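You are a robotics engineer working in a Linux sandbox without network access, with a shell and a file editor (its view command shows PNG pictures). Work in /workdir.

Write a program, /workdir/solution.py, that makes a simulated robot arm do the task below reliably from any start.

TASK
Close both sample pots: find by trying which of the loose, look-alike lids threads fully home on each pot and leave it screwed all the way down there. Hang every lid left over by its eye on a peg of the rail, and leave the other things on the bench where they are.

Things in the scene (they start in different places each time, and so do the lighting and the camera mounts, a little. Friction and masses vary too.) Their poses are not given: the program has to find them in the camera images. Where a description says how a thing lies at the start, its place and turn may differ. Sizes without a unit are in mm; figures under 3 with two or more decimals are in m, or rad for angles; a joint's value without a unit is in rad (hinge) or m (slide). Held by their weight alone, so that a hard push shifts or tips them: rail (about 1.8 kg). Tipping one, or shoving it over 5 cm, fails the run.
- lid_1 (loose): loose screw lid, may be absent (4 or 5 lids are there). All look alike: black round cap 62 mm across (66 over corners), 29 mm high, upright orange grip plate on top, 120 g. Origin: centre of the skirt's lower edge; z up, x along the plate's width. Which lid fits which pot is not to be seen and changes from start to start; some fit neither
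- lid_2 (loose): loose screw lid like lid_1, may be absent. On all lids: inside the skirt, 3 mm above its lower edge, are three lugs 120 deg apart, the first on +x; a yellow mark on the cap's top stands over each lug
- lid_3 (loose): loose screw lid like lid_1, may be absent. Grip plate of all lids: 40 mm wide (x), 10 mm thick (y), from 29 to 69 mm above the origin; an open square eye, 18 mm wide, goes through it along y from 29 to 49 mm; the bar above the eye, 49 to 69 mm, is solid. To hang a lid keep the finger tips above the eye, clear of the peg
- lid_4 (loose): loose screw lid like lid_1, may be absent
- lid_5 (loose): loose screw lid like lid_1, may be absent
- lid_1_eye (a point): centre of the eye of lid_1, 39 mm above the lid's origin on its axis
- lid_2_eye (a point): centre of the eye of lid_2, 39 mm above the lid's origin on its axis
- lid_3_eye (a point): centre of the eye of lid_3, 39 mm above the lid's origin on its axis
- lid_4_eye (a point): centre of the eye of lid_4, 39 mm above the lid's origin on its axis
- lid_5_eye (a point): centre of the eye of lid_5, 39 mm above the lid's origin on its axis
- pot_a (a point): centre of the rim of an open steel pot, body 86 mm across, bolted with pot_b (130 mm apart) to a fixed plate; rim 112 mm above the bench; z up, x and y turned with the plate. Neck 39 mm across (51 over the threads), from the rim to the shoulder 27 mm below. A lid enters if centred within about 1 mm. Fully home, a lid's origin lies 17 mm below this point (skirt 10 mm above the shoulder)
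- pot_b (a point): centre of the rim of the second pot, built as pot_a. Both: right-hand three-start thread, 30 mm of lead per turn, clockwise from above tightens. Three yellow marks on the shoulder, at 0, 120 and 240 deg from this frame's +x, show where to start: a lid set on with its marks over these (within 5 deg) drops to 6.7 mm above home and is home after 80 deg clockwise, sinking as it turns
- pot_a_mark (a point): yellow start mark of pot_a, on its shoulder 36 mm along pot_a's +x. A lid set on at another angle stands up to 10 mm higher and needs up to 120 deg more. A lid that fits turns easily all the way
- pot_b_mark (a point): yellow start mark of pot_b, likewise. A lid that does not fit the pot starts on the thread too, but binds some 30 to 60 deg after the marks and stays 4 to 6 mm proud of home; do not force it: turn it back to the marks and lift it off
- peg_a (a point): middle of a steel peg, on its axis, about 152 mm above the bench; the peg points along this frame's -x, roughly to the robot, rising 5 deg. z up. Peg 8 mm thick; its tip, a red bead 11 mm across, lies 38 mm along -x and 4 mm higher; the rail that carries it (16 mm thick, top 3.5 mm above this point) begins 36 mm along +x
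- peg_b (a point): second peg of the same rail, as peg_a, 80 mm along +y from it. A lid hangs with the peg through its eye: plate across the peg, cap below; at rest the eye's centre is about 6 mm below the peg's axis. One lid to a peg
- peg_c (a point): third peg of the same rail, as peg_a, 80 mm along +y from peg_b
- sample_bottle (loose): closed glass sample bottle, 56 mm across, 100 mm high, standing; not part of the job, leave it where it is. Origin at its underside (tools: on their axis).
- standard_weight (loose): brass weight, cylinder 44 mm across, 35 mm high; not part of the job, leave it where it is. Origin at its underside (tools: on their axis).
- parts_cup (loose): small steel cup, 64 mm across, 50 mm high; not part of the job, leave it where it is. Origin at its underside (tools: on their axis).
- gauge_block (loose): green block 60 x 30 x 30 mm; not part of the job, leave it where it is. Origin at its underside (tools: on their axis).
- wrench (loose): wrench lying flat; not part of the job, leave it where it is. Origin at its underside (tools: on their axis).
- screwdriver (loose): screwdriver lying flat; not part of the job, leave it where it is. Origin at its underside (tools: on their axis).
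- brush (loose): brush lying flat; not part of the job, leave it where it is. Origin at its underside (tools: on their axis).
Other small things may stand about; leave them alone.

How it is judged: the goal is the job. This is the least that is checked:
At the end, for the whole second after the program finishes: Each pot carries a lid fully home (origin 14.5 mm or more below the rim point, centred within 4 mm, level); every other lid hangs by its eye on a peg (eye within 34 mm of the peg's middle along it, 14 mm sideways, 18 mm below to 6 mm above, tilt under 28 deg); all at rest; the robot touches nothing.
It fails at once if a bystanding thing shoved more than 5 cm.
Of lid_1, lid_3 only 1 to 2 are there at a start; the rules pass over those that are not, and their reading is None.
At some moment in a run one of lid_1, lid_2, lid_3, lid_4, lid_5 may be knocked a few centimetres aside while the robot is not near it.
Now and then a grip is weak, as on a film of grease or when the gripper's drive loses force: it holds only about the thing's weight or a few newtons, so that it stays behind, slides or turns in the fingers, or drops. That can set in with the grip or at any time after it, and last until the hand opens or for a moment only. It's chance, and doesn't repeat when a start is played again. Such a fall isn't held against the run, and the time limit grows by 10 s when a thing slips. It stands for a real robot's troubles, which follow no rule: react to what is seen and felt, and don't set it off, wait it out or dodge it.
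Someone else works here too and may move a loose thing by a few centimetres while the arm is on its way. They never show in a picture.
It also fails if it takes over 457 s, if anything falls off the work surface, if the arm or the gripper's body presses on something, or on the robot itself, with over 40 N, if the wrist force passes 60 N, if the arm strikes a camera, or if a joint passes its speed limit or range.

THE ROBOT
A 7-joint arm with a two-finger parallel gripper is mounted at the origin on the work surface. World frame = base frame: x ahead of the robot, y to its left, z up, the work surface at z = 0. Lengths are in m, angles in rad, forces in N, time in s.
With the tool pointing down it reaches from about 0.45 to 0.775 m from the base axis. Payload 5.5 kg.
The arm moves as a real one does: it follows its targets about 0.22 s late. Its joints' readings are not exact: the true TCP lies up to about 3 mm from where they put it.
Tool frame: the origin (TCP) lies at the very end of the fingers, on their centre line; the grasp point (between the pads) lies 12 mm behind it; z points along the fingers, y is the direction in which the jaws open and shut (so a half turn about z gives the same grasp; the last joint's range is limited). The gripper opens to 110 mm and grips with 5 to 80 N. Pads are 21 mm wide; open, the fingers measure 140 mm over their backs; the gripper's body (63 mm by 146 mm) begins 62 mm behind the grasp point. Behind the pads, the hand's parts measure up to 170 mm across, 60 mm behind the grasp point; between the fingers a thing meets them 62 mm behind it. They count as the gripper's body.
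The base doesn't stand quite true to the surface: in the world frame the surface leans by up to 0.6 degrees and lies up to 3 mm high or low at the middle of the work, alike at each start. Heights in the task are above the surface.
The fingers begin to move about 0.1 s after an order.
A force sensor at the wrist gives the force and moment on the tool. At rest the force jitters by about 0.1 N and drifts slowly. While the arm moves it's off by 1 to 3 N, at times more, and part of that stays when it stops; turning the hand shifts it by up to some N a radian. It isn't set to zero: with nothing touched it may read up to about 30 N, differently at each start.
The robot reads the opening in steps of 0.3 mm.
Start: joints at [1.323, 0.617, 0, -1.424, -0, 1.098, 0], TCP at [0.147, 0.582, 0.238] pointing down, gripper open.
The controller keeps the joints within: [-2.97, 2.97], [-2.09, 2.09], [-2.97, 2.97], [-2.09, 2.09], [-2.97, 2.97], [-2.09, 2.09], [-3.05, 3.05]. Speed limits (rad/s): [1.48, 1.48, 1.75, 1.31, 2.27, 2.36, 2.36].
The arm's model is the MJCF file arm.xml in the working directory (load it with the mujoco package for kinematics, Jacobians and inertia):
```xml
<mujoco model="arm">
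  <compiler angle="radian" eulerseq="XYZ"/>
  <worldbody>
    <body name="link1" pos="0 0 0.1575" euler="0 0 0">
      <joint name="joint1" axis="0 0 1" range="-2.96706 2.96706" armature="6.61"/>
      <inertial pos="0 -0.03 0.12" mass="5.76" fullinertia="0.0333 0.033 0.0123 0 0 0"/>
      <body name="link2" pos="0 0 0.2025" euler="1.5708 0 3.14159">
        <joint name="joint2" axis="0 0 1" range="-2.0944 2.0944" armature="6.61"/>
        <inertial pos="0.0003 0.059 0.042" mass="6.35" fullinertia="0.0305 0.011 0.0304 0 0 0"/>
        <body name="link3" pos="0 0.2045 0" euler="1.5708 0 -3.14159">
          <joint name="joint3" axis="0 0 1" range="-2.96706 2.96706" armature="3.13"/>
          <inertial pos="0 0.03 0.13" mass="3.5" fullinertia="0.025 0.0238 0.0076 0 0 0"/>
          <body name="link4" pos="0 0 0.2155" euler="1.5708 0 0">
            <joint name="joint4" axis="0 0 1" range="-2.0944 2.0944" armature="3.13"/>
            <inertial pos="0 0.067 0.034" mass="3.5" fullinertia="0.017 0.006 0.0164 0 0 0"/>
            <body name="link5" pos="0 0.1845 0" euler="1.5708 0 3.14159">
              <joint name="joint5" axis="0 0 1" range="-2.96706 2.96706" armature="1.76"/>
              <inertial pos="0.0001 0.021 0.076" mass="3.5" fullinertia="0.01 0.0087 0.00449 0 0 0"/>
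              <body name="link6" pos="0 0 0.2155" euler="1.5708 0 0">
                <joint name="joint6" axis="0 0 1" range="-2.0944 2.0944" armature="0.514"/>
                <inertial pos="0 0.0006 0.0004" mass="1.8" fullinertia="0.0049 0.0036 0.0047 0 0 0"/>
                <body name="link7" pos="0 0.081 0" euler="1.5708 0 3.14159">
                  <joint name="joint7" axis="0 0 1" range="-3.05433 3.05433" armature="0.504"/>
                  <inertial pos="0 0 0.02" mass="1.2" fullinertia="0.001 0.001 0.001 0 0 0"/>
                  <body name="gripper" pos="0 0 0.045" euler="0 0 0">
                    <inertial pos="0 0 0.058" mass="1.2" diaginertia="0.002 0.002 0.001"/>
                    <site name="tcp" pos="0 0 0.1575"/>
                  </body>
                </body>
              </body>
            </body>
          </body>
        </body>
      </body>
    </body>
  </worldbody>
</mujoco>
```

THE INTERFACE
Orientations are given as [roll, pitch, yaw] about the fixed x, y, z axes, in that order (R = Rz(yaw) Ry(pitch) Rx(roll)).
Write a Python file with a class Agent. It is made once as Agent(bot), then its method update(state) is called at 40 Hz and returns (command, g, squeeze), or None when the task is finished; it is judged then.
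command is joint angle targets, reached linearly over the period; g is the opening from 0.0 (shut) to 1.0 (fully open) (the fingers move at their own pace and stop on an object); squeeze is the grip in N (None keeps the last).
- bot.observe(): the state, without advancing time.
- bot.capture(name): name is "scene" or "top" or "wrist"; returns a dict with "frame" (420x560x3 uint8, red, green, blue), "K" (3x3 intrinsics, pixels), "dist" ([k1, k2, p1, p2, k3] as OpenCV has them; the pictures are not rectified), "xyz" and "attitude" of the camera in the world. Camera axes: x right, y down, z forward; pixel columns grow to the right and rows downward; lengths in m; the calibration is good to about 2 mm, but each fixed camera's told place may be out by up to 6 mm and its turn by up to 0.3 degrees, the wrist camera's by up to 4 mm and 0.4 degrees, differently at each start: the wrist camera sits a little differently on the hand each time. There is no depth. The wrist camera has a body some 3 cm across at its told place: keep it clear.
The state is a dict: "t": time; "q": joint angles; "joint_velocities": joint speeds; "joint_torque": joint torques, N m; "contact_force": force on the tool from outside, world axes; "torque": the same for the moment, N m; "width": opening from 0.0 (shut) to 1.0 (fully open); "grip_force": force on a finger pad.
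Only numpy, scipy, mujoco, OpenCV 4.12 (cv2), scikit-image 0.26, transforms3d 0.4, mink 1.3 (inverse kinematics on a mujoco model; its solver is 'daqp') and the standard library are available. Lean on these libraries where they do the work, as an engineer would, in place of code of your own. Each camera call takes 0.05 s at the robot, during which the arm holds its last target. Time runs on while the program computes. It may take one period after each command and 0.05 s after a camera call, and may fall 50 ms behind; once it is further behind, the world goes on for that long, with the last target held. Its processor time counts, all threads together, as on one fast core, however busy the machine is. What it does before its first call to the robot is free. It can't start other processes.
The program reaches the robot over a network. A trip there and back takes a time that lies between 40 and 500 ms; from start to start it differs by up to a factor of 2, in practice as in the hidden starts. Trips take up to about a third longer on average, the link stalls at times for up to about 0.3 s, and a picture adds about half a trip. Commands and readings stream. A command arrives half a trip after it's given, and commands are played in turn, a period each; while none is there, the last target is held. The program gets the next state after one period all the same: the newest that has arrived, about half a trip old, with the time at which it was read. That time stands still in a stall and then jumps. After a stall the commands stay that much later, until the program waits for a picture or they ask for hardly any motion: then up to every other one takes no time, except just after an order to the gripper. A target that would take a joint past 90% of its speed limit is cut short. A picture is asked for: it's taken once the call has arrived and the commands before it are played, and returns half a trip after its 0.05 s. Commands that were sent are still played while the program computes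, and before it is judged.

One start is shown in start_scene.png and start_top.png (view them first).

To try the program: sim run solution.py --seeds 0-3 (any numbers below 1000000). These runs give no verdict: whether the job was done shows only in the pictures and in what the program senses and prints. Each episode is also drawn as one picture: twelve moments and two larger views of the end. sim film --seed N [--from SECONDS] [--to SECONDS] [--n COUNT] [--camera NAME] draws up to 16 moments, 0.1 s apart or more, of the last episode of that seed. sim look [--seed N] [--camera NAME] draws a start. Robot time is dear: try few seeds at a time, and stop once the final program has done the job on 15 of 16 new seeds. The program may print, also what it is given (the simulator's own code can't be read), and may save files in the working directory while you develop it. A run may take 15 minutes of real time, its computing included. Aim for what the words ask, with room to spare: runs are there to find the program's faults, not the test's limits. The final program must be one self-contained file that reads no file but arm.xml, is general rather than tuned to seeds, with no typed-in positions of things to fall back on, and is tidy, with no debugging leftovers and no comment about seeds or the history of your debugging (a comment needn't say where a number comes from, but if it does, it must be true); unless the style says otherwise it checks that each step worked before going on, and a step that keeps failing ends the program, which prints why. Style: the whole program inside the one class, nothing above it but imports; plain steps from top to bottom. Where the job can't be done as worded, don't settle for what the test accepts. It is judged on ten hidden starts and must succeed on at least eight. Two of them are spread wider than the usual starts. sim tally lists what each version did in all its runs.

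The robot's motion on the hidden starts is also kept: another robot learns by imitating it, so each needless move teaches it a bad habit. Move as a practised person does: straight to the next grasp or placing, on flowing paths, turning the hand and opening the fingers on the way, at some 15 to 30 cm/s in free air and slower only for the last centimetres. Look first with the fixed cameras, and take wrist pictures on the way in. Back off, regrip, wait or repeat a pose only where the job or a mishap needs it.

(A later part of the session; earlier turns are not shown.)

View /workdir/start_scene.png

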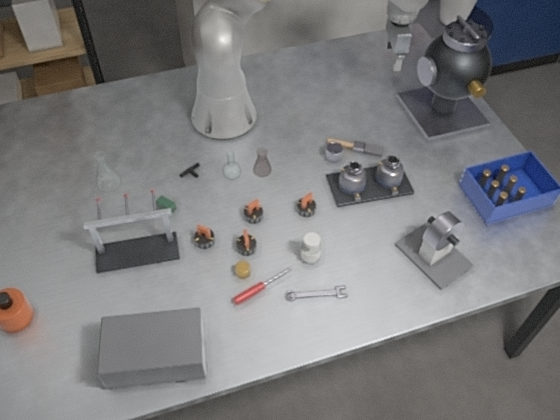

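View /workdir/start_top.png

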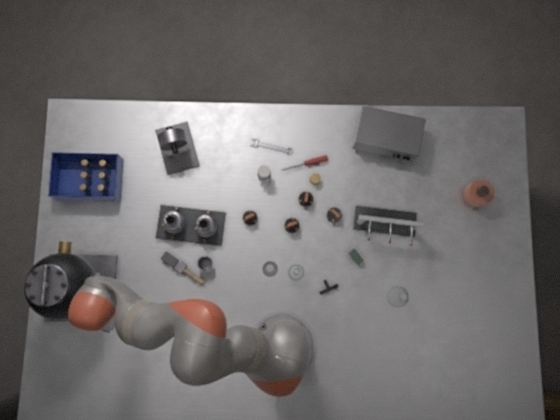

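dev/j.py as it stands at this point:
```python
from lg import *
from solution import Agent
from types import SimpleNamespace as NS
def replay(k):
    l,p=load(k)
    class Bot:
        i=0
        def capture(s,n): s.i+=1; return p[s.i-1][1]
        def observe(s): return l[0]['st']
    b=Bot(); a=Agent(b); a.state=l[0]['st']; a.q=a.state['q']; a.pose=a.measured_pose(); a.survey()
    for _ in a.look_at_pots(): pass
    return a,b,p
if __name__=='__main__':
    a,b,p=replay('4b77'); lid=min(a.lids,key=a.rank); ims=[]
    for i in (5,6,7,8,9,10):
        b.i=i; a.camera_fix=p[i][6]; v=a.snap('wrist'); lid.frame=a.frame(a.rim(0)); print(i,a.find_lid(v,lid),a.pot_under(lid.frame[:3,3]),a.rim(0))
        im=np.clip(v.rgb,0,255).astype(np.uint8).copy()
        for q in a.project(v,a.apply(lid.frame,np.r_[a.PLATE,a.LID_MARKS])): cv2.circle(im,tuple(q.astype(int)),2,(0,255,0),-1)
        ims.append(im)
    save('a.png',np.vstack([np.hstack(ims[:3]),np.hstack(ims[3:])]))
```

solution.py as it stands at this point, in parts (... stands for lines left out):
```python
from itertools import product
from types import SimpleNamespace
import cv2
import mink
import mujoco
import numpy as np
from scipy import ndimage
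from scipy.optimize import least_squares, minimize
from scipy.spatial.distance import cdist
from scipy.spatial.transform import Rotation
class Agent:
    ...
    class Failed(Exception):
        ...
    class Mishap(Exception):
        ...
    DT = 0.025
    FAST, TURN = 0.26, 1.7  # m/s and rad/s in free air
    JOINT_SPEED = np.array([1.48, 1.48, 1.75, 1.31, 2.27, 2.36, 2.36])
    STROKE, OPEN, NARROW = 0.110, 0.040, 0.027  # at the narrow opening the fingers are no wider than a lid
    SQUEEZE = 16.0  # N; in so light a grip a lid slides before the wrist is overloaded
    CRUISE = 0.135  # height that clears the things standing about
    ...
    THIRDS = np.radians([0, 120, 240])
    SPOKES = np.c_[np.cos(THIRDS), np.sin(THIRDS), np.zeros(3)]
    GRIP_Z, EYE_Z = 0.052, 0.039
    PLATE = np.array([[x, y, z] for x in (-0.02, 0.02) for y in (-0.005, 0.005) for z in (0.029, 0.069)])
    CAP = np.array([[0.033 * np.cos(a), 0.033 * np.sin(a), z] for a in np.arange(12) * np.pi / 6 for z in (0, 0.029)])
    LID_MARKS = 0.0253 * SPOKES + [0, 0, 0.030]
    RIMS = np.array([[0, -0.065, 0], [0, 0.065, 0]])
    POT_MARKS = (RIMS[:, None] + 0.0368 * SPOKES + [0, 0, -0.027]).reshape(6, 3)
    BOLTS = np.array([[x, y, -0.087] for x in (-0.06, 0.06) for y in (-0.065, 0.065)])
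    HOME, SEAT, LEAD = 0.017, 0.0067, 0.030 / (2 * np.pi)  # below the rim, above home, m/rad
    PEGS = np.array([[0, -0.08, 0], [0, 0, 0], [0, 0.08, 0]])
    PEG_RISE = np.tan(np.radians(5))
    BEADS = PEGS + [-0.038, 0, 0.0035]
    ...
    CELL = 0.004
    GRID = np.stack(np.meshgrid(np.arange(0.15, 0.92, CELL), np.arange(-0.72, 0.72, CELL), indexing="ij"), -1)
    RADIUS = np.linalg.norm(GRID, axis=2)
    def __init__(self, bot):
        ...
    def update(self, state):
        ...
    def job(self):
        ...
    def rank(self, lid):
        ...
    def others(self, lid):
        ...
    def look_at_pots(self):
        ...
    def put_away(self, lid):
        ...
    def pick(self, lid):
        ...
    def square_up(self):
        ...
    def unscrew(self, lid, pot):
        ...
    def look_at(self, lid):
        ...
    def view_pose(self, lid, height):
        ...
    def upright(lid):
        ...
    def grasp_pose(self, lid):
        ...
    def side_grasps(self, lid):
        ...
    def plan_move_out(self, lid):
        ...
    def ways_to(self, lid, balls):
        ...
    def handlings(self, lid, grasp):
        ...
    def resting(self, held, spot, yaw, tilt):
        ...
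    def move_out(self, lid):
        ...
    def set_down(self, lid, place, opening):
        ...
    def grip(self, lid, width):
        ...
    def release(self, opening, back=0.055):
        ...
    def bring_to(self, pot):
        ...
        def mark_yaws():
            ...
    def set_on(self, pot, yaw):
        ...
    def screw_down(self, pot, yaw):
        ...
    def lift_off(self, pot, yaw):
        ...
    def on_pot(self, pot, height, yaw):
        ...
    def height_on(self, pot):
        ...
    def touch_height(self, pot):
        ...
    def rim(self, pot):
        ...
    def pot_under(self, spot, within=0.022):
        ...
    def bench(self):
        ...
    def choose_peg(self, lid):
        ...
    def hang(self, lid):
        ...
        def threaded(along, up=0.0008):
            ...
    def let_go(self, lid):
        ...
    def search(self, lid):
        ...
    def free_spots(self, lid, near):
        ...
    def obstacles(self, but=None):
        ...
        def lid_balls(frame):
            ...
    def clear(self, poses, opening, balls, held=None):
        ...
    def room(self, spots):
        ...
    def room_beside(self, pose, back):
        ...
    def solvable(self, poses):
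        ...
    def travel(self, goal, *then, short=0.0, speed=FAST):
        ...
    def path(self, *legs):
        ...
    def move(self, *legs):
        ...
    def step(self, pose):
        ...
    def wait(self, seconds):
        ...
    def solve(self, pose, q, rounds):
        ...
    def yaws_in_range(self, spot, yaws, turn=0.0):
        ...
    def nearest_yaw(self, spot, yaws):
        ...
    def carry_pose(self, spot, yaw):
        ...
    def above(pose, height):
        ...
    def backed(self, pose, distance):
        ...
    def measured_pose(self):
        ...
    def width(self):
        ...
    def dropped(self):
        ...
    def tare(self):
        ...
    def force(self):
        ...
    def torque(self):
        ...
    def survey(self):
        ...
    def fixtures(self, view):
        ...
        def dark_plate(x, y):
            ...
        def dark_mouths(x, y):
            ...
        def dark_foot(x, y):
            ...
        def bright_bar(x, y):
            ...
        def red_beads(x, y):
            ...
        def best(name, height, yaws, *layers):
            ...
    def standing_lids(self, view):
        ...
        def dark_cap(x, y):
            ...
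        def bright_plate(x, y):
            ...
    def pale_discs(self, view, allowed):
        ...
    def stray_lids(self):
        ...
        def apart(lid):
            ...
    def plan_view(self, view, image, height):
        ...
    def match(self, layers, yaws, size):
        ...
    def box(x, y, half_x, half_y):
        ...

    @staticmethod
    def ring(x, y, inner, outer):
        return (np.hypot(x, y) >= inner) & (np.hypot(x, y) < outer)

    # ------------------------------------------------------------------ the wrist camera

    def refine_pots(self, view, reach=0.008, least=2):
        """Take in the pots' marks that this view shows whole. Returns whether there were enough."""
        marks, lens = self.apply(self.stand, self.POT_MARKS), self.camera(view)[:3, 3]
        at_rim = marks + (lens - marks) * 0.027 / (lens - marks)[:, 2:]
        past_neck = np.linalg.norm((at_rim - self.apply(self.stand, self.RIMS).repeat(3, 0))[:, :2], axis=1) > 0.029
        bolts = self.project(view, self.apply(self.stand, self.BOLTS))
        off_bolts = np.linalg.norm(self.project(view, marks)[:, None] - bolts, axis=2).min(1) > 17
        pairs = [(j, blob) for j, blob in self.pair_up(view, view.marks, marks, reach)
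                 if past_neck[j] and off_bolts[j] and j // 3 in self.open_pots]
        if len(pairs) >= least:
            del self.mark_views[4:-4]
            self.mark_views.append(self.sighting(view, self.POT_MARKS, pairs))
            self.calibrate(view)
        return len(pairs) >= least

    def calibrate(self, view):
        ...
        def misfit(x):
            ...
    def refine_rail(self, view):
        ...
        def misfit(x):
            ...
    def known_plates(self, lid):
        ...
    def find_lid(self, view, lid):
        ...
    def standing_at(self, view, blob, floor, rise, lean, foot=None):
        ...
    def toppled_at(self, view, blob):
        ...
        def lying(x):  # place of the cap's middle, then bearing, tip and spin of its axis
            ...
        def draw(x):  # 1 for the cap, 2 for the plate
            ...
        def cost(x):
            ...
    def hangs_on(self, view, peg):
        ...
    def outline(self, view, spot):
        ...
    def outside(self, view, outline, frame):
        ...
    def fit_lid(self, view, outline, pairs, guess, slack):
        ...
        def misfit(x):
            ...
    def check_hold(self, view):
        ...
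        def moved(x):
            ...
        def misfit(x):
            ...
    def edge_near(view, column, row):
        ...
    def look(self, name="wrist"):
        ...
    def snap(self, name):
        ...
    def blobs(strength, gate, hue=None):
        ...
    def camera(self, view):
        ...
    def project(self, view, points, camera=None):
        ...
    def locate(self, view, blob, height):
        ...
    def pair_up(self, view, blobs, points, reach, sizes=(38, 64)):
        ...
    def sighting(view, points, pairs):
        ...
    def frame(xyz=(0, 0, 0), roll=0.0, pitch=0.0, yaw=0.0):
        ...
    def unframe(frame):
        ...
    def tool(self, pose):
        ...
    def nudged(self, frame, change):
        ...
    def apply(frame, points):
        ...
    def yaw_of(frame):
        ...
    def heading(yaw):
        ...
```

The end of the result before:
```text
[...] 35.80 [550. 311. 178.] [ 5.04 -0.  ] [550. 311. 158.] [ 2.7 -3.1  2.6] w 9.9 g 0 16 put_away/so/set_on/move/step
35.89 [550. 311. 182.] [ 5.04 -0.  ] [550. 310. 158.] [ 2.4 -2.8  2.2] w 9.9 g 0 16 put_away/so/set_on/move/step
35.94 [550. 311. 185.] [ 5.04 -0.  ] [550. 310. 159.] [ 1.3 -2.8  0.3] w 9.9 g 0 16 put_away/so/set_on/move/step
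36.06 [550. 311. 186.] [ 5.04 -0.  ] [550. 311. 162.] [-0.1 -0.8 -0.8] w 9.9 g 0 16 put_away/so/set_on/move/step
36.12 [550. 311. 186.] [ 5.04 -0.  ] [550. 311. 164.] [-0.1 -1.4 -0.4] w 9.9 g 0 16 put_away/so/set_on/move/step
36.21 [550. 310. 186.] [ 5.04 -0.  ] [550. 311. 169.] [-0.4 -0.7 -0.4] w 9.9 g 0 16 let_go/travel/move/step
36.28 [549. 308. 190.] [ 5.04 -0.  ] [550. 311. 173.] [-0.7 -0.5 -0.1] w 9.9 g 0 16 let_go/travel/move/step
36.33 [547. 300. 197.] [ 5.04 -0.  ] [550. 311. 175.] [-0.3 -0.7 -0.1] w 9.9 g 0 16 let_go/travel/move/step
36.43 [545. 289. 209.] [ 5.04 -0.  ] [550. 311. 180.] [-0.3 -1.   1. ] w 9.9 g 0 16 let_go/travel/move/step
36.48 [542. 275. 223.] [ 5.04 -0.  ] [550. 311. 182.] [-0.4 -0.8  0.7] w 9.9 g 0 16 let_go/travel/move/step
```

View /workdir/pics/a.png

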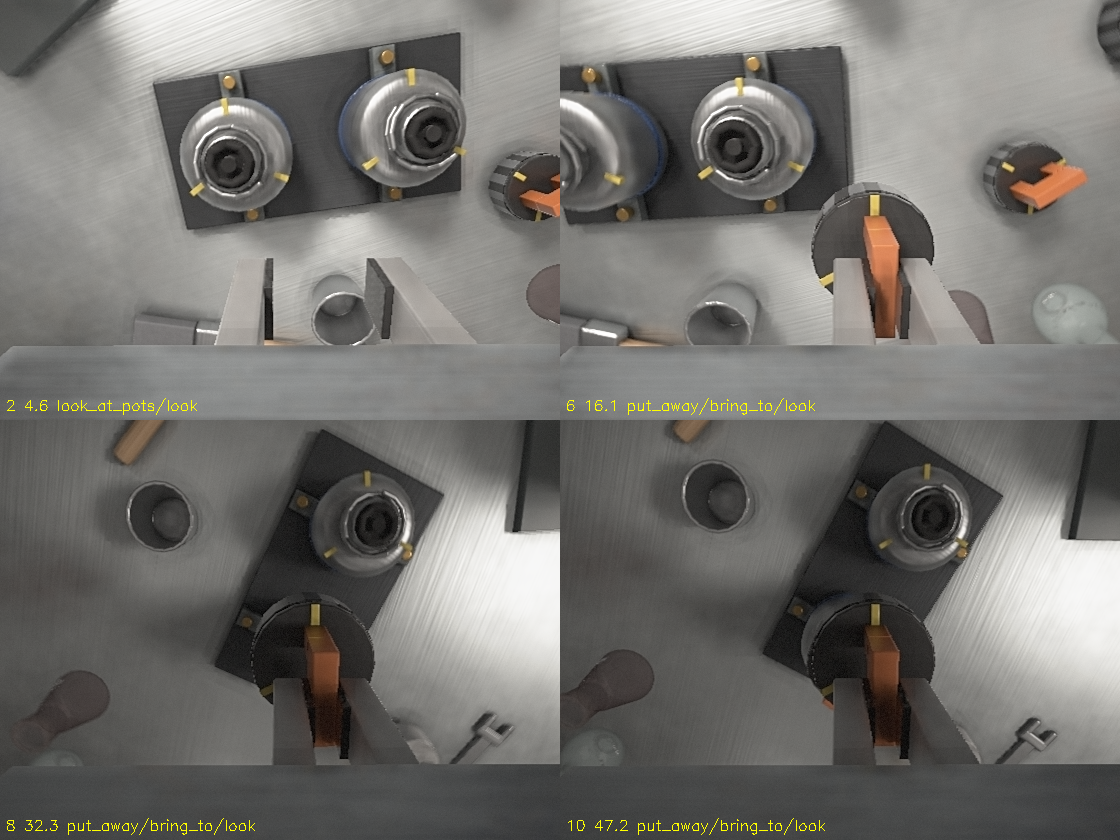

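```bash
cd /workdir/dev; cat > m2.py <<'E'
from j import *
np.set_printoptions(precision=2,suppress=True,linewidth=170)
a,b,p=replay('e96e')
def show(): print('   stand',a.unframe(a.stand)*1e3,'fix',a.unframe(a.camera_fix)*1e3,'held',a.unframe(a.held)[:3]*1e3,[len(m[1]) for m in a.mark_views], a.on_pot(1,0,5.037)*1e3)
for i in (2,6,8,10):
    b.i=i; v=a.snap('wrist')
    marks=a.apply(a.stand,a.POT_MARKS); lens=a.camera(v)[:3,3]
    at_rim = marks + (lens - marks) * 0.027 / (lens - marks)[:, 2:]
    print(i,'neck',np.linalg.norm((at_rim - a.apply(a.stand, a.RIMS).repeat(3, 0))[:, :2], axis=1)*1e3)
    px=a.project(v,marks); print(px.T, np.linalg.norm(px[:,None]-a.project(v,a.apply(a.stand,a.BOLTS)),axis=2).min(1))
    for bl in v.marks: print('  ',bl.centre,round(a.locate(v,bl,marks[0,2])[1],1),round(bl.length,1),round(bl.breadth,1))
    if i>2:
        a.held=p[i][5].copy(); a.check_hold(v); show(); a.open_pots=[1]
E
python m2.py
```

```text
2 neck [36.82 41.05 23.07 35.59 28.47 35.05]
[[410.7  370.55 458.28 224.7  196.83 281.15]
 [ 76.27 162.94 149.75 105.92 189.08 176.39]] [35.17 37.45 80.26 26.43 61.87 47.04]
   [410.76  76.27] 56.8 16.4 7.1
   [224.64 105.9 ] 46.6 15.8 5.8
   [459.71 150.55] 36.4 11.2 5.9
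   [370.35 162.93] 55.5 14.9 6.6
   [519.72 175.92] 36.2 10.4 5.9
   [281.34 176.44] 48.0 13.9 5.9
   [196.79 189.08] 49.7 13.3 6.3
6 neck [34.51 26.35 38.3  39.97 16.78 51.9 ]
[[180.81 146.02 236.65 -14.48 -36.78  52.5 ]
 [ 81.08 167.75 162.49  93.09 178.36 173.18]] [ 28.09  75.32  46.66  57.52 111.21  41.22]
   [30.69 75.13] 80.6 17.2 10.9
   [179.24  85.42] 46.5 16.8 6.0
   [501.87 161.43] 19.9 6.8 4.4
   [235.51 166.13] 46.6 14.7 6.3
   [447.86 166.8 ] 34.1 11.0 5.9
   [145.2  172.28] 48.8 14.0 6.8
   [ 53.95 178.24] 63.3 17.9 6.9
   [314.28 204.43] 93.9 18.3 9.3
   [ 64.31 213.45] 77.9 14.5 10.0
   [266.59 279.25] 67.8 13.8 8.1
   stand [ 535.53  249.66  111.17   -7.3    -1.73 -195.39] fix [-0.34  3.49  0.33 -8.09 -9.78 18.39] held [ 2.8   0.14 51.3 ] [4, 3] [ 547.37  316.18  144.99 5037.      1.28]
8 neck [29.59 42.43 30.49 28.94 32.94 39.6 ]
[[328.03 289.42 259.55 400.18 360.79 323.85]
 [246.44 190.89 251.64 114.39  45.73 120.86]] [15.6  50.18 65.24 10.86 72.27 58.94]
   [366.81  58.11] 59.0 13.9 6.2
   [406.73 126.9 ] 54.2 11.1 6.1
   [329.73 132.05] 51.6 12.7 5.5
   [314.86 194.95] 144.2 20.6 8.5
   [314.12 216.62] 32.7 5.1 3.5
   [266.43 270.12] 88.2 12.9 7.4
   stand [ 536.71  249.53  111.08   -4.13   -1.58 -197.95] fix [-0.87  2.87  0.24 -6.38 -9.04 17.66] held [-2.42 -0.48 52.22] [4, 3] [ 549.86  310.67  146.03 5037.     -2.86]
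10 neck [30.03 41.7  30.44 29.59 32.16 39.71]
[[317.23 281.75 248.1  397.11 361.9  320.46]
 [240.81 182.22 241.95 112.02  39.95 113.5 ]] [15.2  49.96 64.73 12.61 72.45 58.06]
   [366.49  50.98] 58.5 14.6 5.7
   [401.89 123.04] 54.2 11.8 6.1
   [324.84 123.32] 49.6 12.4 5.6
   [314.96 194.58] 134.6 20.3 8.2
   [266.85 270.1 ] 82.5 12.2 7.5
   stand [ 536.8   249.82  111.08   -4.07   -1.56 -198.14] fix [-1.13  2.88  0.24 -6.34 -9.24 17.78] held [-2.63 -0.17 52.07] [4, 3] [ 550.32  310.87  145.88 5037.     -2.46]
```

```bash
cd /workdir/dev; sed -i 's/def refine_pots(self, view, reach=0.008, least=2)/def refine_pots(self, view, reach=0.016, least=2)/' ../solution.py; python m2.py | grep stand; ls -t ../data/run_* | wc -l; ls -lt ../data/run_* | head -50 | awk '{print $5,$9}'
```

```text
   stand [ 535.53  249.66  111.17   -7.3    -1.73 -195.39] fix [-0.34  3.49  0.33 -8.09 -9.78 18.39] held [ 2.8   0.14 51.3 ] [4, 3] [ 547.37  316.18  144.99 5037.      1.28]
   stand [ 541.07  247.86  111.14   -4.59   -1.62 -197.98] fix [-0.97 -0.51 -0.46 -1.63 -7.98 18.38] held [-6.76 -0.59 52.72] [4, 3, 2] [ 555.41  305.08  146.58 5037.      1.87]
42
9475052 ../data/run_1799225188.15_e96e.pks
3003630 ../data/run_1799224244.22_1fbc.pks
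10431897 ../data/run_1799223517.02_68ba.pks
9302850 ../data/run_1799223517.11_f404.pks
6060584 ../data/run_1799223516.88_d796.pks
4050746 ../data/run_1799223517.07_f859.pks
24940308 ../data/run_1799223306.88_9e32.pks
18851368 ../data/run_1799223306.89_9f2f.pks
11190111 ../data/run_1799223306.88_a48f.pks
10565765 ../data/run_1799223307.03_7540.pks
29262356 ../data/run_1799222977.91_eadc.pks
17818658 ../data/run_1799222977.86_4b77.pks
17036109 ../data/run_1799222977.88_7ac0.pks
11739068 ../data/run_1799222977.89_a73f.pks
24000633 ../data/run_1799222714.53_f3d5.pks
20362341 ../data/run_1799222714.59_a773.pks
22276582 ../data/run_1799222714.50_cd17.pks
17414200 ../data/run_1799222714.55_011b.pks
20920388 ../data/run_1799222487.34_e246.pks
15332865 ../data/run_1799222487.17_7c9c.pks
13545203 ../data/run_1799222487.41_d6fa.pks
2186959 ../data/run_1799222487.16_a623.pks
23534937 ../data/run_1799222230.05_ce33.pks
18656118 ../data/run_1799222229.84_f5c4.pks
15508276 ../data/run_1799222230.07_5403.pks
5148645 ../data/run_1799222230.15_44ef.pks
25361985 ../data/run_1799221796.43_35a8.pks
21793531 ../data/run_1799221796.27_938e.pks
18090240 ../data/run_1799221796.41_f407.pks
5899380 ../data/run_1799221796.34_1eb4.pks
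24665082 ../data/run_1799221438.75_2a79.pks
32600149 ../data/run_1799221438.82_41a5.pks
14403671 ../data/run_1799221438.90_f707.pks
15414363 ../data/run_1799221438.93_7540.pks
11362220 ../data/run_1799221193.98_510d.pkl
15594891 ../data/run_1799220862.67.pkl
14566890 ../data/run_1799220605.91.pkl
2934673 ../data/run_1799220605.88.pkl
2174225 ../data/run_1799220605.89.pkl
11728449 ../data/run_1799220410.19.pkl
10005442 ../data/run_1799219778.04.pkl
6616972 ../data/run_1799219603.52.pkl
Traceback (most recent call last):
  File "/workdir/dev/m2.py", line 13, in <module>
    a.held=p[i][5].copy(); a.check_hold(v); show(); a.open_pots=[1]
                           ~~~~~~~~~~~~^^^
  File "/workdir/solution.py", line 1057, in check_hold
    raise self.Mishap("the lid has shifted in the fingers")
solution.Agent.Mishap: the lid has shifted in the fingers
```

```bash
cd /workdir/dev; cat > m3.py <<'E'
from j import *
import sys
from multiprocessing import Pool
np.set_printoptions(precision=1,suppress=True,linewidth=190)
def run(f):
    out=[f[-12:]]
    try: a,b,p=replay(f)
    except Exception as e: return out+[repr(e)]
    l,_=load(f)
    for i,x in enumerate(p):
        if 'bring_to' not in x[3] and 'hang/look' not in x[3]: continue
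        if x[5] is None: continue
        b.i=i; v=a.snap('wrist')
        # express the logged hold in this replay's calibration
        a.held=a.mount@a.camera_fix@np.linalg.inv(a.mount@x[6])@x[5]
        marks=a.apply(a.stand,a.POT_MARKS)
        pairs=a.pair_up(v,v.marks,marks,.016)
        sh=np.mean([a.locate(v,bl,marks[j,2])[0]-marks[j] for j,bl in pairs],0)[:2]*1e3 if pairs else None
        f0=a.unframe(a.camera_fix)
        try: a.check_hold(v); r=''
        except a.Mishap as e: r=str(e)
        if 'hang' in x[3]: continue
        used=a.mark_views[-1][0] is v
        out.append('  %2d yaw %.2f shift %s n %d used %s fix %s held %s %s'%(i,l[x[2]-1]['pose'][3],sh,len(pairs),len(a.mark_views[-1][1]) if used else 'NO',a.unframe(a.camera_fix)*1e3,a.held[:3,3]*1e3,r))
    return out
if __name__=='__main__':
    fs=sorted(glob.glob('/workdir/data/run_*.pks'))[::-1]
    with Pool(4) as P:
        for o in P.map(run,fs): print('\n'.join(o))
E
OMP_NUM_THREADS=1 python m3.py > m3.out; wc -l m3.out; head -190 m3.out
```

```text
162 m3.out
.15_e96e.pks
   6 yaw 2.96 shift [-2.8  1.4] n 4 used 3 fix [-0.3  3.5  0.3 -8.1 -9.8 18.4] held [ 2.8  0.1 51.3] 
   8 yaw 5.04 shift [ 7.9 -7.8] n 3 used 2 fix [-1.  -0.5 -0.5 -1.6 -8.  18.4] held [-6.8 -0.6 52.7] 
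  10 yaw 5.04 shift [ 1.  -0.2] n 3 used 2 fix [-1.5 -0.7 -0.5 -1.9 -6.7 18.3] held [-7.2 -0.3 52.5] 
.22_1fbc.pks
.11_f404.pks
.07_f859.pks
.02_68ba.pks
.88_d796.pks
.03_7540.pks
   4 yaw 4.04 shift [-1.1  0.1] n 3 used 3 fix [-0.1  0.4 -0.4 -0.4 -1.7  7.2] held [-1.1 -0.1 51.3] 
.89_9f2f.pks
   6 yaw 5.06 shift [-1.2 -3.3] n 3 used 3 fix [ 2.2 -0.3 -0.9 -0.5 -1.3 -0.9] held [-4.5  0.  52. ] 
   8 yaw 5.07 shift [ 0.5 -0.4] n 5 used 4 fix [ 2.3 -0.6 -1.  -0.3 -3.5  2.5] held [-2.5 -0.3 52. ] 
  10 yaw 4.01 shift [-0.7  0.5] n 3 used 3 fix [ 1.  -0.5 -1.  -0.3  2.7  1.4] held [-2.2 -0.3 50.6] 
  15 yaw 4.02 shift [-0.1  0.8] n 3 used 3 fix [ 0.2 -1.8 -1.3 -5.5  6.   0.5] held [-2.2 -0.1 50.4] 
  19 yaw 5.06 shift [0.9 0.3] n 4 used 4 fix [ 1.4 -1.2 -1.  -2.1 -0.7  4.8] held [-1.8 -0.  52.2] 
.88_a48f.pks
   4 yaw 3.28 shift [-1.6 -0.4] n 5 used 5 fix [ 0.4 -1.8 -1.5 -2.2 -5.8 12. ] held [-4.7  0.  51.7] 
   6 yaw 3.26 shift [-0.1  0.4] n 4 used NO fix [ 0.4 -1.8 -1.5 -2.2 -5.8 12. ] held [ 1.7 -0.  51.9] the lid is not in its place in the hand
.88_9e32.pks
   6 yaw 4.26 shift [-0.3 -0.7] n 2 used NO fix [ 0.   0.1 -0.2  0.5  0.5  0.1] held [-2.5 -0.2 59.5] the lid has shifted in the fingers
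   8 yaw 4.26 shift [-0.2 -0.7] n 2 used NO fix [-0.6  0.1 -0.2  0.3 -0.2  0.1] held [-2.7  0.  51.4] 
   9 yaw 4.26 shift [ 0.3 -1.7] n 3 used 2 fix [-1.  -1.2 -0.5  1.3  2.7  2.7] held [-3.5 -0.1 52.9] 
  12 yaw 5.30 shift [-1.3  0.4] n 3 used 2 fix [ 0.1 -0.6 -0.5  2.3 -3.1  9.6] held [-1.4  0.1 51.9] 
  17 yaw 4.25 shift [-0.3  0.1] n 2 used 2 fix [ 0.1 -1.1 -0.5  1.2 -3.3 11.6] held [-2.7 -0.1 51.1] 
  19 yaw 4.25 shift [0.3 0.1] n 4 used 4 fix [ 0.1 -0.6 -0.3  3.2 -3.3 10.2] held [-3.6  0.2 52.1] 
  23 yaw 5.29 shift [0.4 0.1] n 2 used 2 fix [ 0.2 -1.1 -0.4  1.5 -3.8 10. ] held [-2.  -0.3 52.2] 
.91_eadc.pks
   4 yaw 3.28 shift [-1.5 -0.3] n 5 used 5 fix [ 0.3 -1.7 -1.5 -2.2 -5.8 12. ] held [-4.2  0.  51.8] 
   6 yaw 3.26 shift [0.  0.1] n 3 used NO fix [ 0.3 -1.7 -1.5 -2.2 -5.8 12. ] held [-4.7 -2.6 51.6] the lid has shifted in the fingers
   8 yaw 5.36 shift [ 1.4 -0. ] n 2 used NO fix [ 0.3 -1.7 -1.5 -2.2 -5.8 12. ] held [-1.5 -0.  52. ] the lid is not in its place in the hand
  12 yaw 5.36 shift [1.5 0.1] n 2 used 2 fix [ 0.4 -2.2 -1.6 -1.1 -7.7 12.2] held [-2.8 -0.1 52.2] 
  13 yaw 5.36 shift [-0.2 -0.6] n 3 used 2 fix [-0.  -2.4 -1.7 -1.6 -5.6 12.3] held [-3.  -0.2 51.7] 
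  17 yaw 4.31 shift [-0.1  0.2] n 3 used 3 fix [-0.2 -2.2 -1.6 -1.1 -5.1 12.7] held [-1.8  0.1 51.1] 
.89_a73f.pks
   4 yaw 4.04 shift [-1.1  0.1] n 3 used 3 fix [-0.3  0.4 -0.4 -0.4 -1.9  8.4] held [-1.1 -0.1 51.3] 
  11 yaw 4.03 shift [ 0.2 -0.1] n 4 used 3 fix [ 0.6  0.8 -0.4  1.3 -6.8  9.4] held [-1.7  0.1 50.9] 
.88_7ac0.pks
   6 yaw 5.06 shift [-1.  -3.3] n 3 used 3 fix [ 1.4 -0.4 -0.9 -0.2  0.   2.9] held [-2.8 -0.1 51.8] 
.86_4b77.pks
   4 yaw 4.26 shift [-0.3 -0.7] n 2 used NO fix [-0.7  0.1 -0.2  0.2 -0.1  0.2] held [-2.2  0.  50.9] 
  22 yaw 4.26 shift [-1.3 -1.5] n 1 used NO fix [-0.7  0.1 -0.2  0.2 -0.1  0.2] held [-2.8 -0.1 51.2] 
.59_a773.pks
   4 yaw 4.03 shift [ 0.6 -3. ] n 4 used NO fix [ 0.   0.  -0.  -0.  -0.5 -0.1] held [ 3.8 -1.  53.9] the lid has shifted in the fingers
   6 yaw 4.03 shift [ 0.8 -2.8] n 3 used 2 fix [-0.8 -2.3 -0.7  0.5 -1.2  6. ] held [-4.6 -0.1 51. ] 
   7 yaw 4.03 shift [ 0.2 -0.2] n 3 used 2 fix [-0.6 -2.2 -0.7  1.4 -2.6  6.1] held [-3.9  0.  52.3] 
  10 yaw 6.12 shift [1.5 0.7] n 6 used 4 fix [ 0.2 -3.1 -0.7  1.3 -7.   7.6] held [-2.8 -0.1 50.2] 
  13 yaw 4.02 shift [-0.2  0.7] n 4 used 3 fix [-0.1 -3.  -0.7  1.4 -5.4  6.9] held [-1.6 -0.2 50.5] 
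  18 yaw 4.02 shift [-0.2  0.1] n 3 used 3 fix [-0.2 -3.  -0.7  1.3 -5.1  8.1] held [-1.6 -0.1 51.1] 
.55_011b.pks
   4 yaw 4.01 shift [-4.6 -1. ] n 3 used 3 fix [ 2.8 -0.1  0.   0.2  2.2  6.1] held [-2.8 -0.1 51.6] 
   5 yaw 4.01 shift [-0.  -0.5] n 3 used 2 fix [ 3.  -0.4  0.2  0.5  1.5  6.5] held [-2.5  0.  53.7] 
   7 yaw 4.01 shift [-0.1  0.5] n 3 used 2 fix [ 2.7 -0.1  0.3  0.5  2.4  5.6] held [-3.5 -0.2 49.9] 
   9 yaw 5.06 shift [ 0.6 -0.6] n 3 used 3 fix [ 2.6 -0.1  0.1  1.9  3.4  5.8] held [-2.3 -0.  52.2] 
  13 yaw 4.01 shift [-0.5  0. ] n 3 used 2 fix [ 2.7 -0.3  0.1  1.   2.7  7.1] held [-2.5 -0.1 51.4] 
  17 yaw 5.06 shift [0.8 0.1] n 3 used 2 fix [ 2.8 -0.3  0.2  1.8  2.2  7.1] held [-2.4 -0.  52.2] 
.53_f3d5.pks
   4 yaw 5.21 shift [ 3.9 -3.4] n 3 used 2 fix [-0.1 -1.5 -0.6  4.2  0.5 -1.4] held [-5.3 -0.  52.1] 
   5 yaw 5.21 shift [ 1.5 -0.6] n 4 used 2 fix [ 1.  -1.7 -0.8  6.4 -5.6  6.2] held [-5.9  0.1 53.2] 
   7 yaw 5.21 shift [0.1 0.2] n 2 used NO fix [ 0.9 -1.9 -0.9  5.3 -4.9  5.3] held [-2.   0.1 51.9] 
  13 yaw 5.21 shift [0.3 0.2] n 3 used 2 fix [ 0.6 -1.4 -1.   6.6 -4.   4.7] held [-2.9 -0.  51.7] 
  15 yaw 4.16 shift [-0.1 -0.1] n 4 used 4 fix [ 0.2 -1.3 -0.6  7.5 -1.9  4.2] held [-0.7  0.5 52.5] 
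  20 yaw 5.21 shift [0.2 0.2] n 2 used NO fix [ 0.7 -1.3 -0.7  7.3 -3.7  3.8] held [-2.4 -0.  51.8] 
  24 yaw 5.21 shift [0.  0.1] n 3 used 2 fix [ 0.6 -0.8 -0.7  9.4 -3.5  4.5] held [-2.6  0.3 52. ] 
.50_cd17.pks
   4 yaw 3.13 shift [-0.5  0.3] n 6 used 5 fix [ 0.6  0.8  0.4 -2.  -3.7  4.3] held [-1.6 -0.  51.9] 
   5 yaw 5.22 shift [0.8 0.1] n 4 used 2 fix [ 0.9  0.6  0.4 -1.4 -6.2  3.3] held [-2.1  0.1 53.1] 
   9 yaw 3.12 shift [-0.2  0.1] n 5 used 5 fix [ 1.2  0.3  0.3 -2.7 -7.4  5.1] held [-2.5 -0.  52. ] 
  10 yaw 5.22 shift [-0.1 -0.3] n 4 used 2 fix [ 1.   0.6  0.4 -1.6 -6.6  5.2] held [-2.3 -0.1 53.3] 
  15 yaw 5.22 shift [0.1 0.2] n 3 used 2 fix [ 0.8  0.9  0.4 -0.5 -6.2  6.1] held [-2.8  0.  51.8] 
  17 yaw 5.21 shift [ 0.2 -0.8] n 3 used 2 fix [ 0.6  2.2  0.9  5.3 -5.1  5.9] held [-2.5  0.2 52.3] 
  22 yaw 5.22 shift [ 0.1 -0.5] n 3 used 2 fix [ 0.7  2.3  0.9  5.5 -5.3  5.6] held [-2.4  0.2 52.2] 
.41_d6fa.pks
   4 yaw 4.12 shift [1.2 0.4] n 3 used 2 fix [-2.4 -0.5 -0.2 -1.3 -0.6  3.6] held [-1.6 -0.1 51.4] 
   7 yaw 4.11 shift [ 0.7 -0.6] n 3 used 3 fix [-1.4 -1.1 -0.5 -1.8 -6.3  5. ] held [-1.   0.  50.7] 
.34_e246.pks
   4 yaw 3.38 shift [-1.5 -0.3] n 4 used 4 fix [  0.8  -0.9  -0.6  -0.4 -10.6   7.6] held [-3.5  0.2 52.1] 
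   5 yaw 5.47 shift [ 3.1 -2.3] n 4 used 2 fix [ 0.1 -2.2 -0.8  2.2 -6.6  9. ] held [-3.9 -0.  57. ] 
   9 yaw 5.46 shift [ 0.4 -0.1] n 3 used 2 fix [-0.2 -2.1 -0.9  2.7 -5.5  9.3] held [-2.3 -0.4 51.9] 
  10 yaw 5.46 shift [ 0.1 -0.1] n 4 used 3 fix [-0.9 -2.5 -0.8  1.  -3.   9.5] held [-2.7 -0.3 52. ] 
  12 yaw 4.41 shift [0.1 0.3] n 3 used 3 fix [-1.  -2.3 -0.8  1.6 -2.2  9.4] held [-1.5  0.1 51.6] 
  14 yaw 3.37 shift [0.4 0.3] n 3 used 3 fix [-1.1 -2.3 -1.1  1.2 -1.6  8.4] held [-1.8  0.  51.6] 
.17_7c9c.pks
   4 yaw 3.14 shift [-2.1  0.2] n 4 used 3 fix [ 0.1 -0.3  0.2 -1.3 -7.5 10.6] held [-0.9  0.2 51.8] 
   7 yaw 4.17 shift [ 0.5 -1.9] n 3 used 2 fix [-0.6 -1.6 -0.2  0.8 -4.3 11.4] held [-4.1 -0.3 51.3] 
  11 yaw 4.17 shift [ 0. -0.] n 4 used 4 fix [-0.9 -1.9 -0.2  0.  -2.8 11.1] held [-2.3 -0.2 51.5] 
  15 yaw 5.22 shift [-0.4 -0.3] n 2 used 2 fix [-1.5 -2.2 -0.4 -1.3 -0.7 12. ] held [-2.6 -0.3 51.9] 
.16_a623.pks
IndexError('list index out of range')
.15_44ef.pks
   4 yaw 3.14 shift [-2.1  0.2] n 4 used 3 fix [-0.  -0.3  0.2 -1.1 -7.3 10.8] held [-1.   0.2 51.9] 
.07_5403.pks
   4 yaw 4.08 shift [-2.3 -0.6] n 4 used 3 fix [  2.6   1.3  -0.1   2.7 -15.3  11.9] held [-1.5  0.2 50.9] 
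   5 yaw 4.09 shift [-0.4 -0.5] n 3 used 2 fix [ 1.2  1.3 -0.2  4.1 -7.2 10.4] held [-2.2 -0.  50.6] 
   9 yaw 6.17 shift [1.2 0.2] n 3 used 2 fix [ 0.8  0.4 -0.3  1.8 -5.4  8.8] held [-2.6 -0.2 50.5] 
  11 yaw 4.07 shift [-0.5  0.4] n 3 used 2 fix [ 0.2  0.9 -0.1  3.8 -2.4  8.4] held [-2.3 -0.2 50.1] 
  15 yaw 5.12 shift [ 0.1 -0.1] n 3 used 3 fix [ 0.2  1.  -0.   4.2 -2.4  8.7] held [-2.1 -0.2 52. ] 
.05_ce33.pks
   4 yaw 5.05 shift [ 5.  -1.7] n 3 used 3 fix [-1.6 -2.  -1.5  0.9 -0.5  3.4] held [-5.9 -0.1 52.1] 
   6 yaw 4.00 shift [-1.4 -0. ] n 5 used 4 fix [-1.6 -3.   0.8 -0.9  0.2  3.9] held [ 0.6  0.9 53.5] 
   7 yaw 4.01 shift [1.1 0.5] n 3 used 2 fix [-1.8 -1.8 -2.   0.3  1.1  3. ] held [ 1.   0.6 51.5] 
  12 yaw 5.05 shift [0.3 0.9] n 2 used 2 fix [-1.1 -2.1 -0.3  1.1 -3.5  3.4] held [-1.1 -0.1 52.5] 
  14 yaw 4.00 shift [-1.2 -0.4] n 5 used 4 fix [-0.2 -2.1 -4.  -0.6 -8.2  7.5] held [-2.6  1.2 49. ] 
  15 yaw 4.01 shift [1.2 0.6] n 3 used 2 fix [-0.6 -2.5  0.1  0.9 -5.7  5.2] held [-2.3  0.8 53.7] 
  17 yaw 5.05 shift [ 0.1 -0.2] n 3 used 3 fix [-0.3 -1.4 -0.8  4.6 -7.4  6.5] held [ 0.4 -0.1 50.7] 
.84_f5c4.pks
   4 yaw 5.11 shift [-0.4 -6.4] n 3 used 2 fix [ 1.  -1.4 -1.5  2.5  7.   4.5] held [-4.  -0.2 52. ] 
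   6 yaw 4.06 shift [-0.1 -0.8] n 5 used 4 fix [ 2.3 -2.4 -1.7  1.8  0.1 10.7] held [-0.8  0.5 51.8] 
   7 yaw 4.06 shift [ 0.1 -0. ] n 3 used 2 fix [ 2.3 -2.3 -1.7  2.4 -0.1 11.1] held [-0.5  0.5 52.5] 
  11 yaw 5.10 shift [0.6 0.3] n 2 used 2 fix [ 2.1 -2.7 -1.5  1.3  0.7  9. ] held [-2.2 -0.2 52.4] 
  13 yaw 5.11 shift [ 0.4 -0.4] n 4 used 3 fix [ 2.2 -1.4 -1.4  6.4 -0.  10.7] held [-1.3 -0.  52.4] 
.43_35a8.pks
   4 yaw 5.16 shift [-0.3 -3.5] n 3 used 3 fix [ 0.3 -1.  -0.6  1.3  1.6  7.6] held [-3.3 -0.3 52.1] 
   5 yaw 5.16 shift [0.7 0.2] n 4 used 3 fix [ 0.9 -1.  -0.6  2.2 -2.1  9.7] held [-3.   0.  52.7] 
   7 yaw 5.15 shift [ 0.2 -0.2] n 5 used 5 fix [ 0.9 -0.1 -1.   5.7 -2.4  9.8] held [-2.6 -0.2 51.8] 
   9 yaw 4.10 shift [ 0.3 -0.1] n 3 used 3 fix [ 1.4 -0.4 -1.   4.5 -4.8 11.5] held [-3.   1.  52.3] 
  14 yaw 4.10 shift [-0.4  0.1] n 3 used 2 fix [ 1.4 -0.6 -0.9  4.3 -4.9 12.6] held [-1.8 -0.1 51.4] 
  15 yaw 4.10 shift [-0.2  0.1] n 3 used 2 fix [ 1.5 -0.8 -0.8  3.5 -4.9 12.3] held [-1.8 -0.1 51.6] 
  17 yaw 6.19 shift [-0.2 -0.2] n 4 used 3 fix [ 1.  -0.4 -1.3  4.7 -3.2 13.3] held [-2.6  0.1 50.1] 
.41_f407.pks
   4 yaw 4.38 shift [-0.5  1.3] n 2 used 2 fix [-1.6  0.7 -0.  -1.2 -1.5  6. ] held [-0.8 -0.1 51.1] 
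   5 yaw 4.38 shift [ 0.8 -0.1] n 3 used 2 fix [-0.8  0.3 -0.2 -1.2 -6.9  7.2] held [-1.1  0.2 51.5] 
   7 yaw 4.37 shift [-0.1 -0.1] n 3 used 3 fix [-0.8  0.2 -0.2 -1.2 -7.   8.5] held [-1. -0. 51.] 
.34_1eb4.pks
   4 yaw 3.14 shift [-2.1  0.2] n 4 used 3 fix [-0.  -0.4  0.1 -1.  -7.7 10.6] held [-1.3  0.2 51.9] 
.27_938e.pks
   4 yaw 4.39 shift [ 0. -1.] n 4 used 3 fix [ 0.5 -0.1 -0.1  2.7  1.1  1.8] held [-2.4 -0.1 52.2] 
   5 yaw 4.39 shift [ 0.8 -0.1] n 3 used 2 fix [ 1.4 -0.8 -0.3  2.  -4.3  3.3] held [-2.8  0.2 52.9] 
  10 yaw 5.43 shift [0.9 0.5] n 3 used 2 fix [ 1.3 -1.1 -0.4  0.7 -3.8  2.4] held [-2.3 -0.1 51.8] 
  11 yaw 5.43 shift [1.2 0.2] n 4 used 3 fix [ 2.  -1.4 -0.2  2.3 -7.8  6.8] held [-2.6  0.  51.6] 
  15 yaw 4.38 shift [0.2 0.4] n 3 used 2 fix [ 1.9 -1.2 -0.3  2.5 -7.6  7.2] held [-1.8  0.1 52. ] 
  17 yaw 5.42 shift [ 0.1 -0.6] n 3 used 2 fix [ 1.5 -0.4 -0.1  5.6 -5.5  6. ] held [-0.7  0.1 52.1] 
.93_7540.pks
   4 yaw 4.13 shift [-0.7  2. ] n 3 used 2 fix [-1.3  1.7 -0.6 -1.9 -1.1  6.8] held [-2.1 -0.  50.5] 
   5 yaw 4.13 shift [ 0.2 -0.1] n 3 used 2 fix [-1.1  1.6 -0.6 -1.4 -2.5  7.1] held [-2.1  0.1 50.7] 
   9 yaw 5.17 shift [0.4 0.4] n 2 used 2 fix [-0.9  1.3 -0.6 -2.2 -4.2  7. ] held [-3.1 -0.1 52.2] 
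  10 yaw 5.17 shift [-0.1 -0.4] n 4 used 3 fix [-1.6  1.7 -0.5 -0.9 -0.5  6.4] held [-3.1 -0.1 50.8] 
  12 yaw 5.17 shift [-0.1  0.1] n 3 used 2 fix [-1.5  1.7 -0.6 -0.8 -1.5  7.8] held [-2.6  0.1 52.1] 
.90_f707.pks
   5 yaw 5.09 shift [-1.8 -0.1] n 2 used NO fix [-0.5  0.3 -1.2  0.2 -0.2  0.1] held [-2.7  0.  51.9] 
   6 yaw 5.09 shift [-0.4 -1.2] n 4 used 3 fix [-0.9  0.  -1.3 -0.3  3.3  4.2] held [-2.7 -0.1 50.1] 
   8 yaw 5.08 shift [-1.1  0.2] n 3 used 2 fix [ 0.1  0.5 -1.1  2.2 -2.3 12.2] held [-1.5  0.1 52.2] 
.82_41a5.pks
   4 yaw 3.14 shift [-2.2  0.2] n 4 used 3 fix [-0.2 -0.4  0.1 -1.1 -7.8 10.7] held [-1.3  0.2 51.8] 
   8 yaw 4.17 shift None n 0 used NO fix [-0.4 -0.4  0.1 -1.  -6.5 10.5] held [-1.8  0.  50.5] 
  10 yaw 4.17 shift [ 0.6 -1.4] n 3 used 2 fix [-0.6 -1.5 -0.2  0.  -5.6 10.9] held [-3.3 -0.2 50.8] 
  11 yaw 4.17 shift [ 0.  -0.2] n 3 used 2 fix [-0.7 -1.6 -0.   0.3 -4.9 11.2] held [-3.4 -0.1 50.8] 
  15 yaw 4.17 shift [-0.   0.2] n 3 used 2 fix [-0.8 -1.4 -0.   0.8 -4.7 11.2] held [-2.4 -0.  50.8] 
  16 yaw 4.17 shift [-0.1 -0.1] n 3 used 2 fix [-0.9 -1.6  0.1  0.6 -4.3 11.3] held [-2.3 -0.  51.2] 
  20 yaw 5.22 shift [-0.7 -0.4] n 2 used 2 fix [-1.5 -1.1 -0.1  1.2 -1.1 11.8] held [-2.6 -0.3 51.8] 
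  21 yaw 5.22 shift [ 0.7 -0.2] n 4 used 3 fix [-1.6 -0.9  0.2  3.1 -0.9 12.1] held [-2.7 -0.2 51.5] 
.75_2a79.pks
   5 yaw 5.33 shift [0.3 0.6] n 2 used 2 fix [-1.2 -0.6 -0.2 -0.   3.5  7.3] held [-2.5 -0.2 52. ] 
   6 yaw 5.33 shift [ 1.  -0.4] n 4 used 3 fix [-0.8 -1.2  0.1  0.3  1.2 11.1] held [-2.9 -0.  50.8] 
  10 yaw 4.27 shift [-0.1  0.2] n 2 used 2 fix [-0.6 -0.9  0.   1.2  0.1 11.9] held [-2.7  0.  51.3] 
  11 yaw 4.27 shift [0.2 0. ] n 3 used 2 fix [-0.4 -0.9  0.2  1.4 -0.5 11.7] held [-2.7  0.1 51.6] 
  15 yaw 6.37 shift [0.5 0.3] n 4 used 3 fix [-1.  -0.7 -0.3  2.2  2.  10.3] held [-2.2 -0.1 50.1] 
  16 yaw 4.27 shift [0.1 0. ] n 3 used 3 fix [-0.9 -0.7 -0.2  2.2  1.6 10.6] held [-2.3  0.  49.7] 
  21 yaw 5.32 shift [0.4 0.1] n 3 used 2 fix [-1.2 -0.2 -0.1  4.   2.6 10. ] held [-2.2 -0.1 52.1] 
  22 yaw 5.32 shift [ 0.1 -0.1] n 4 used 3 fix [-1.3 -0.5 -0.1  2.7  3.5  9.9] held [-2.1 -0.1 51.1] 
  24 yaw 5.32 shift [-0.4  0.2] n 2 used 2 fix [-1.3 -0.5 -0.1  2.8  3.3 11.3] held [-2.2 -0.  52.1]
```

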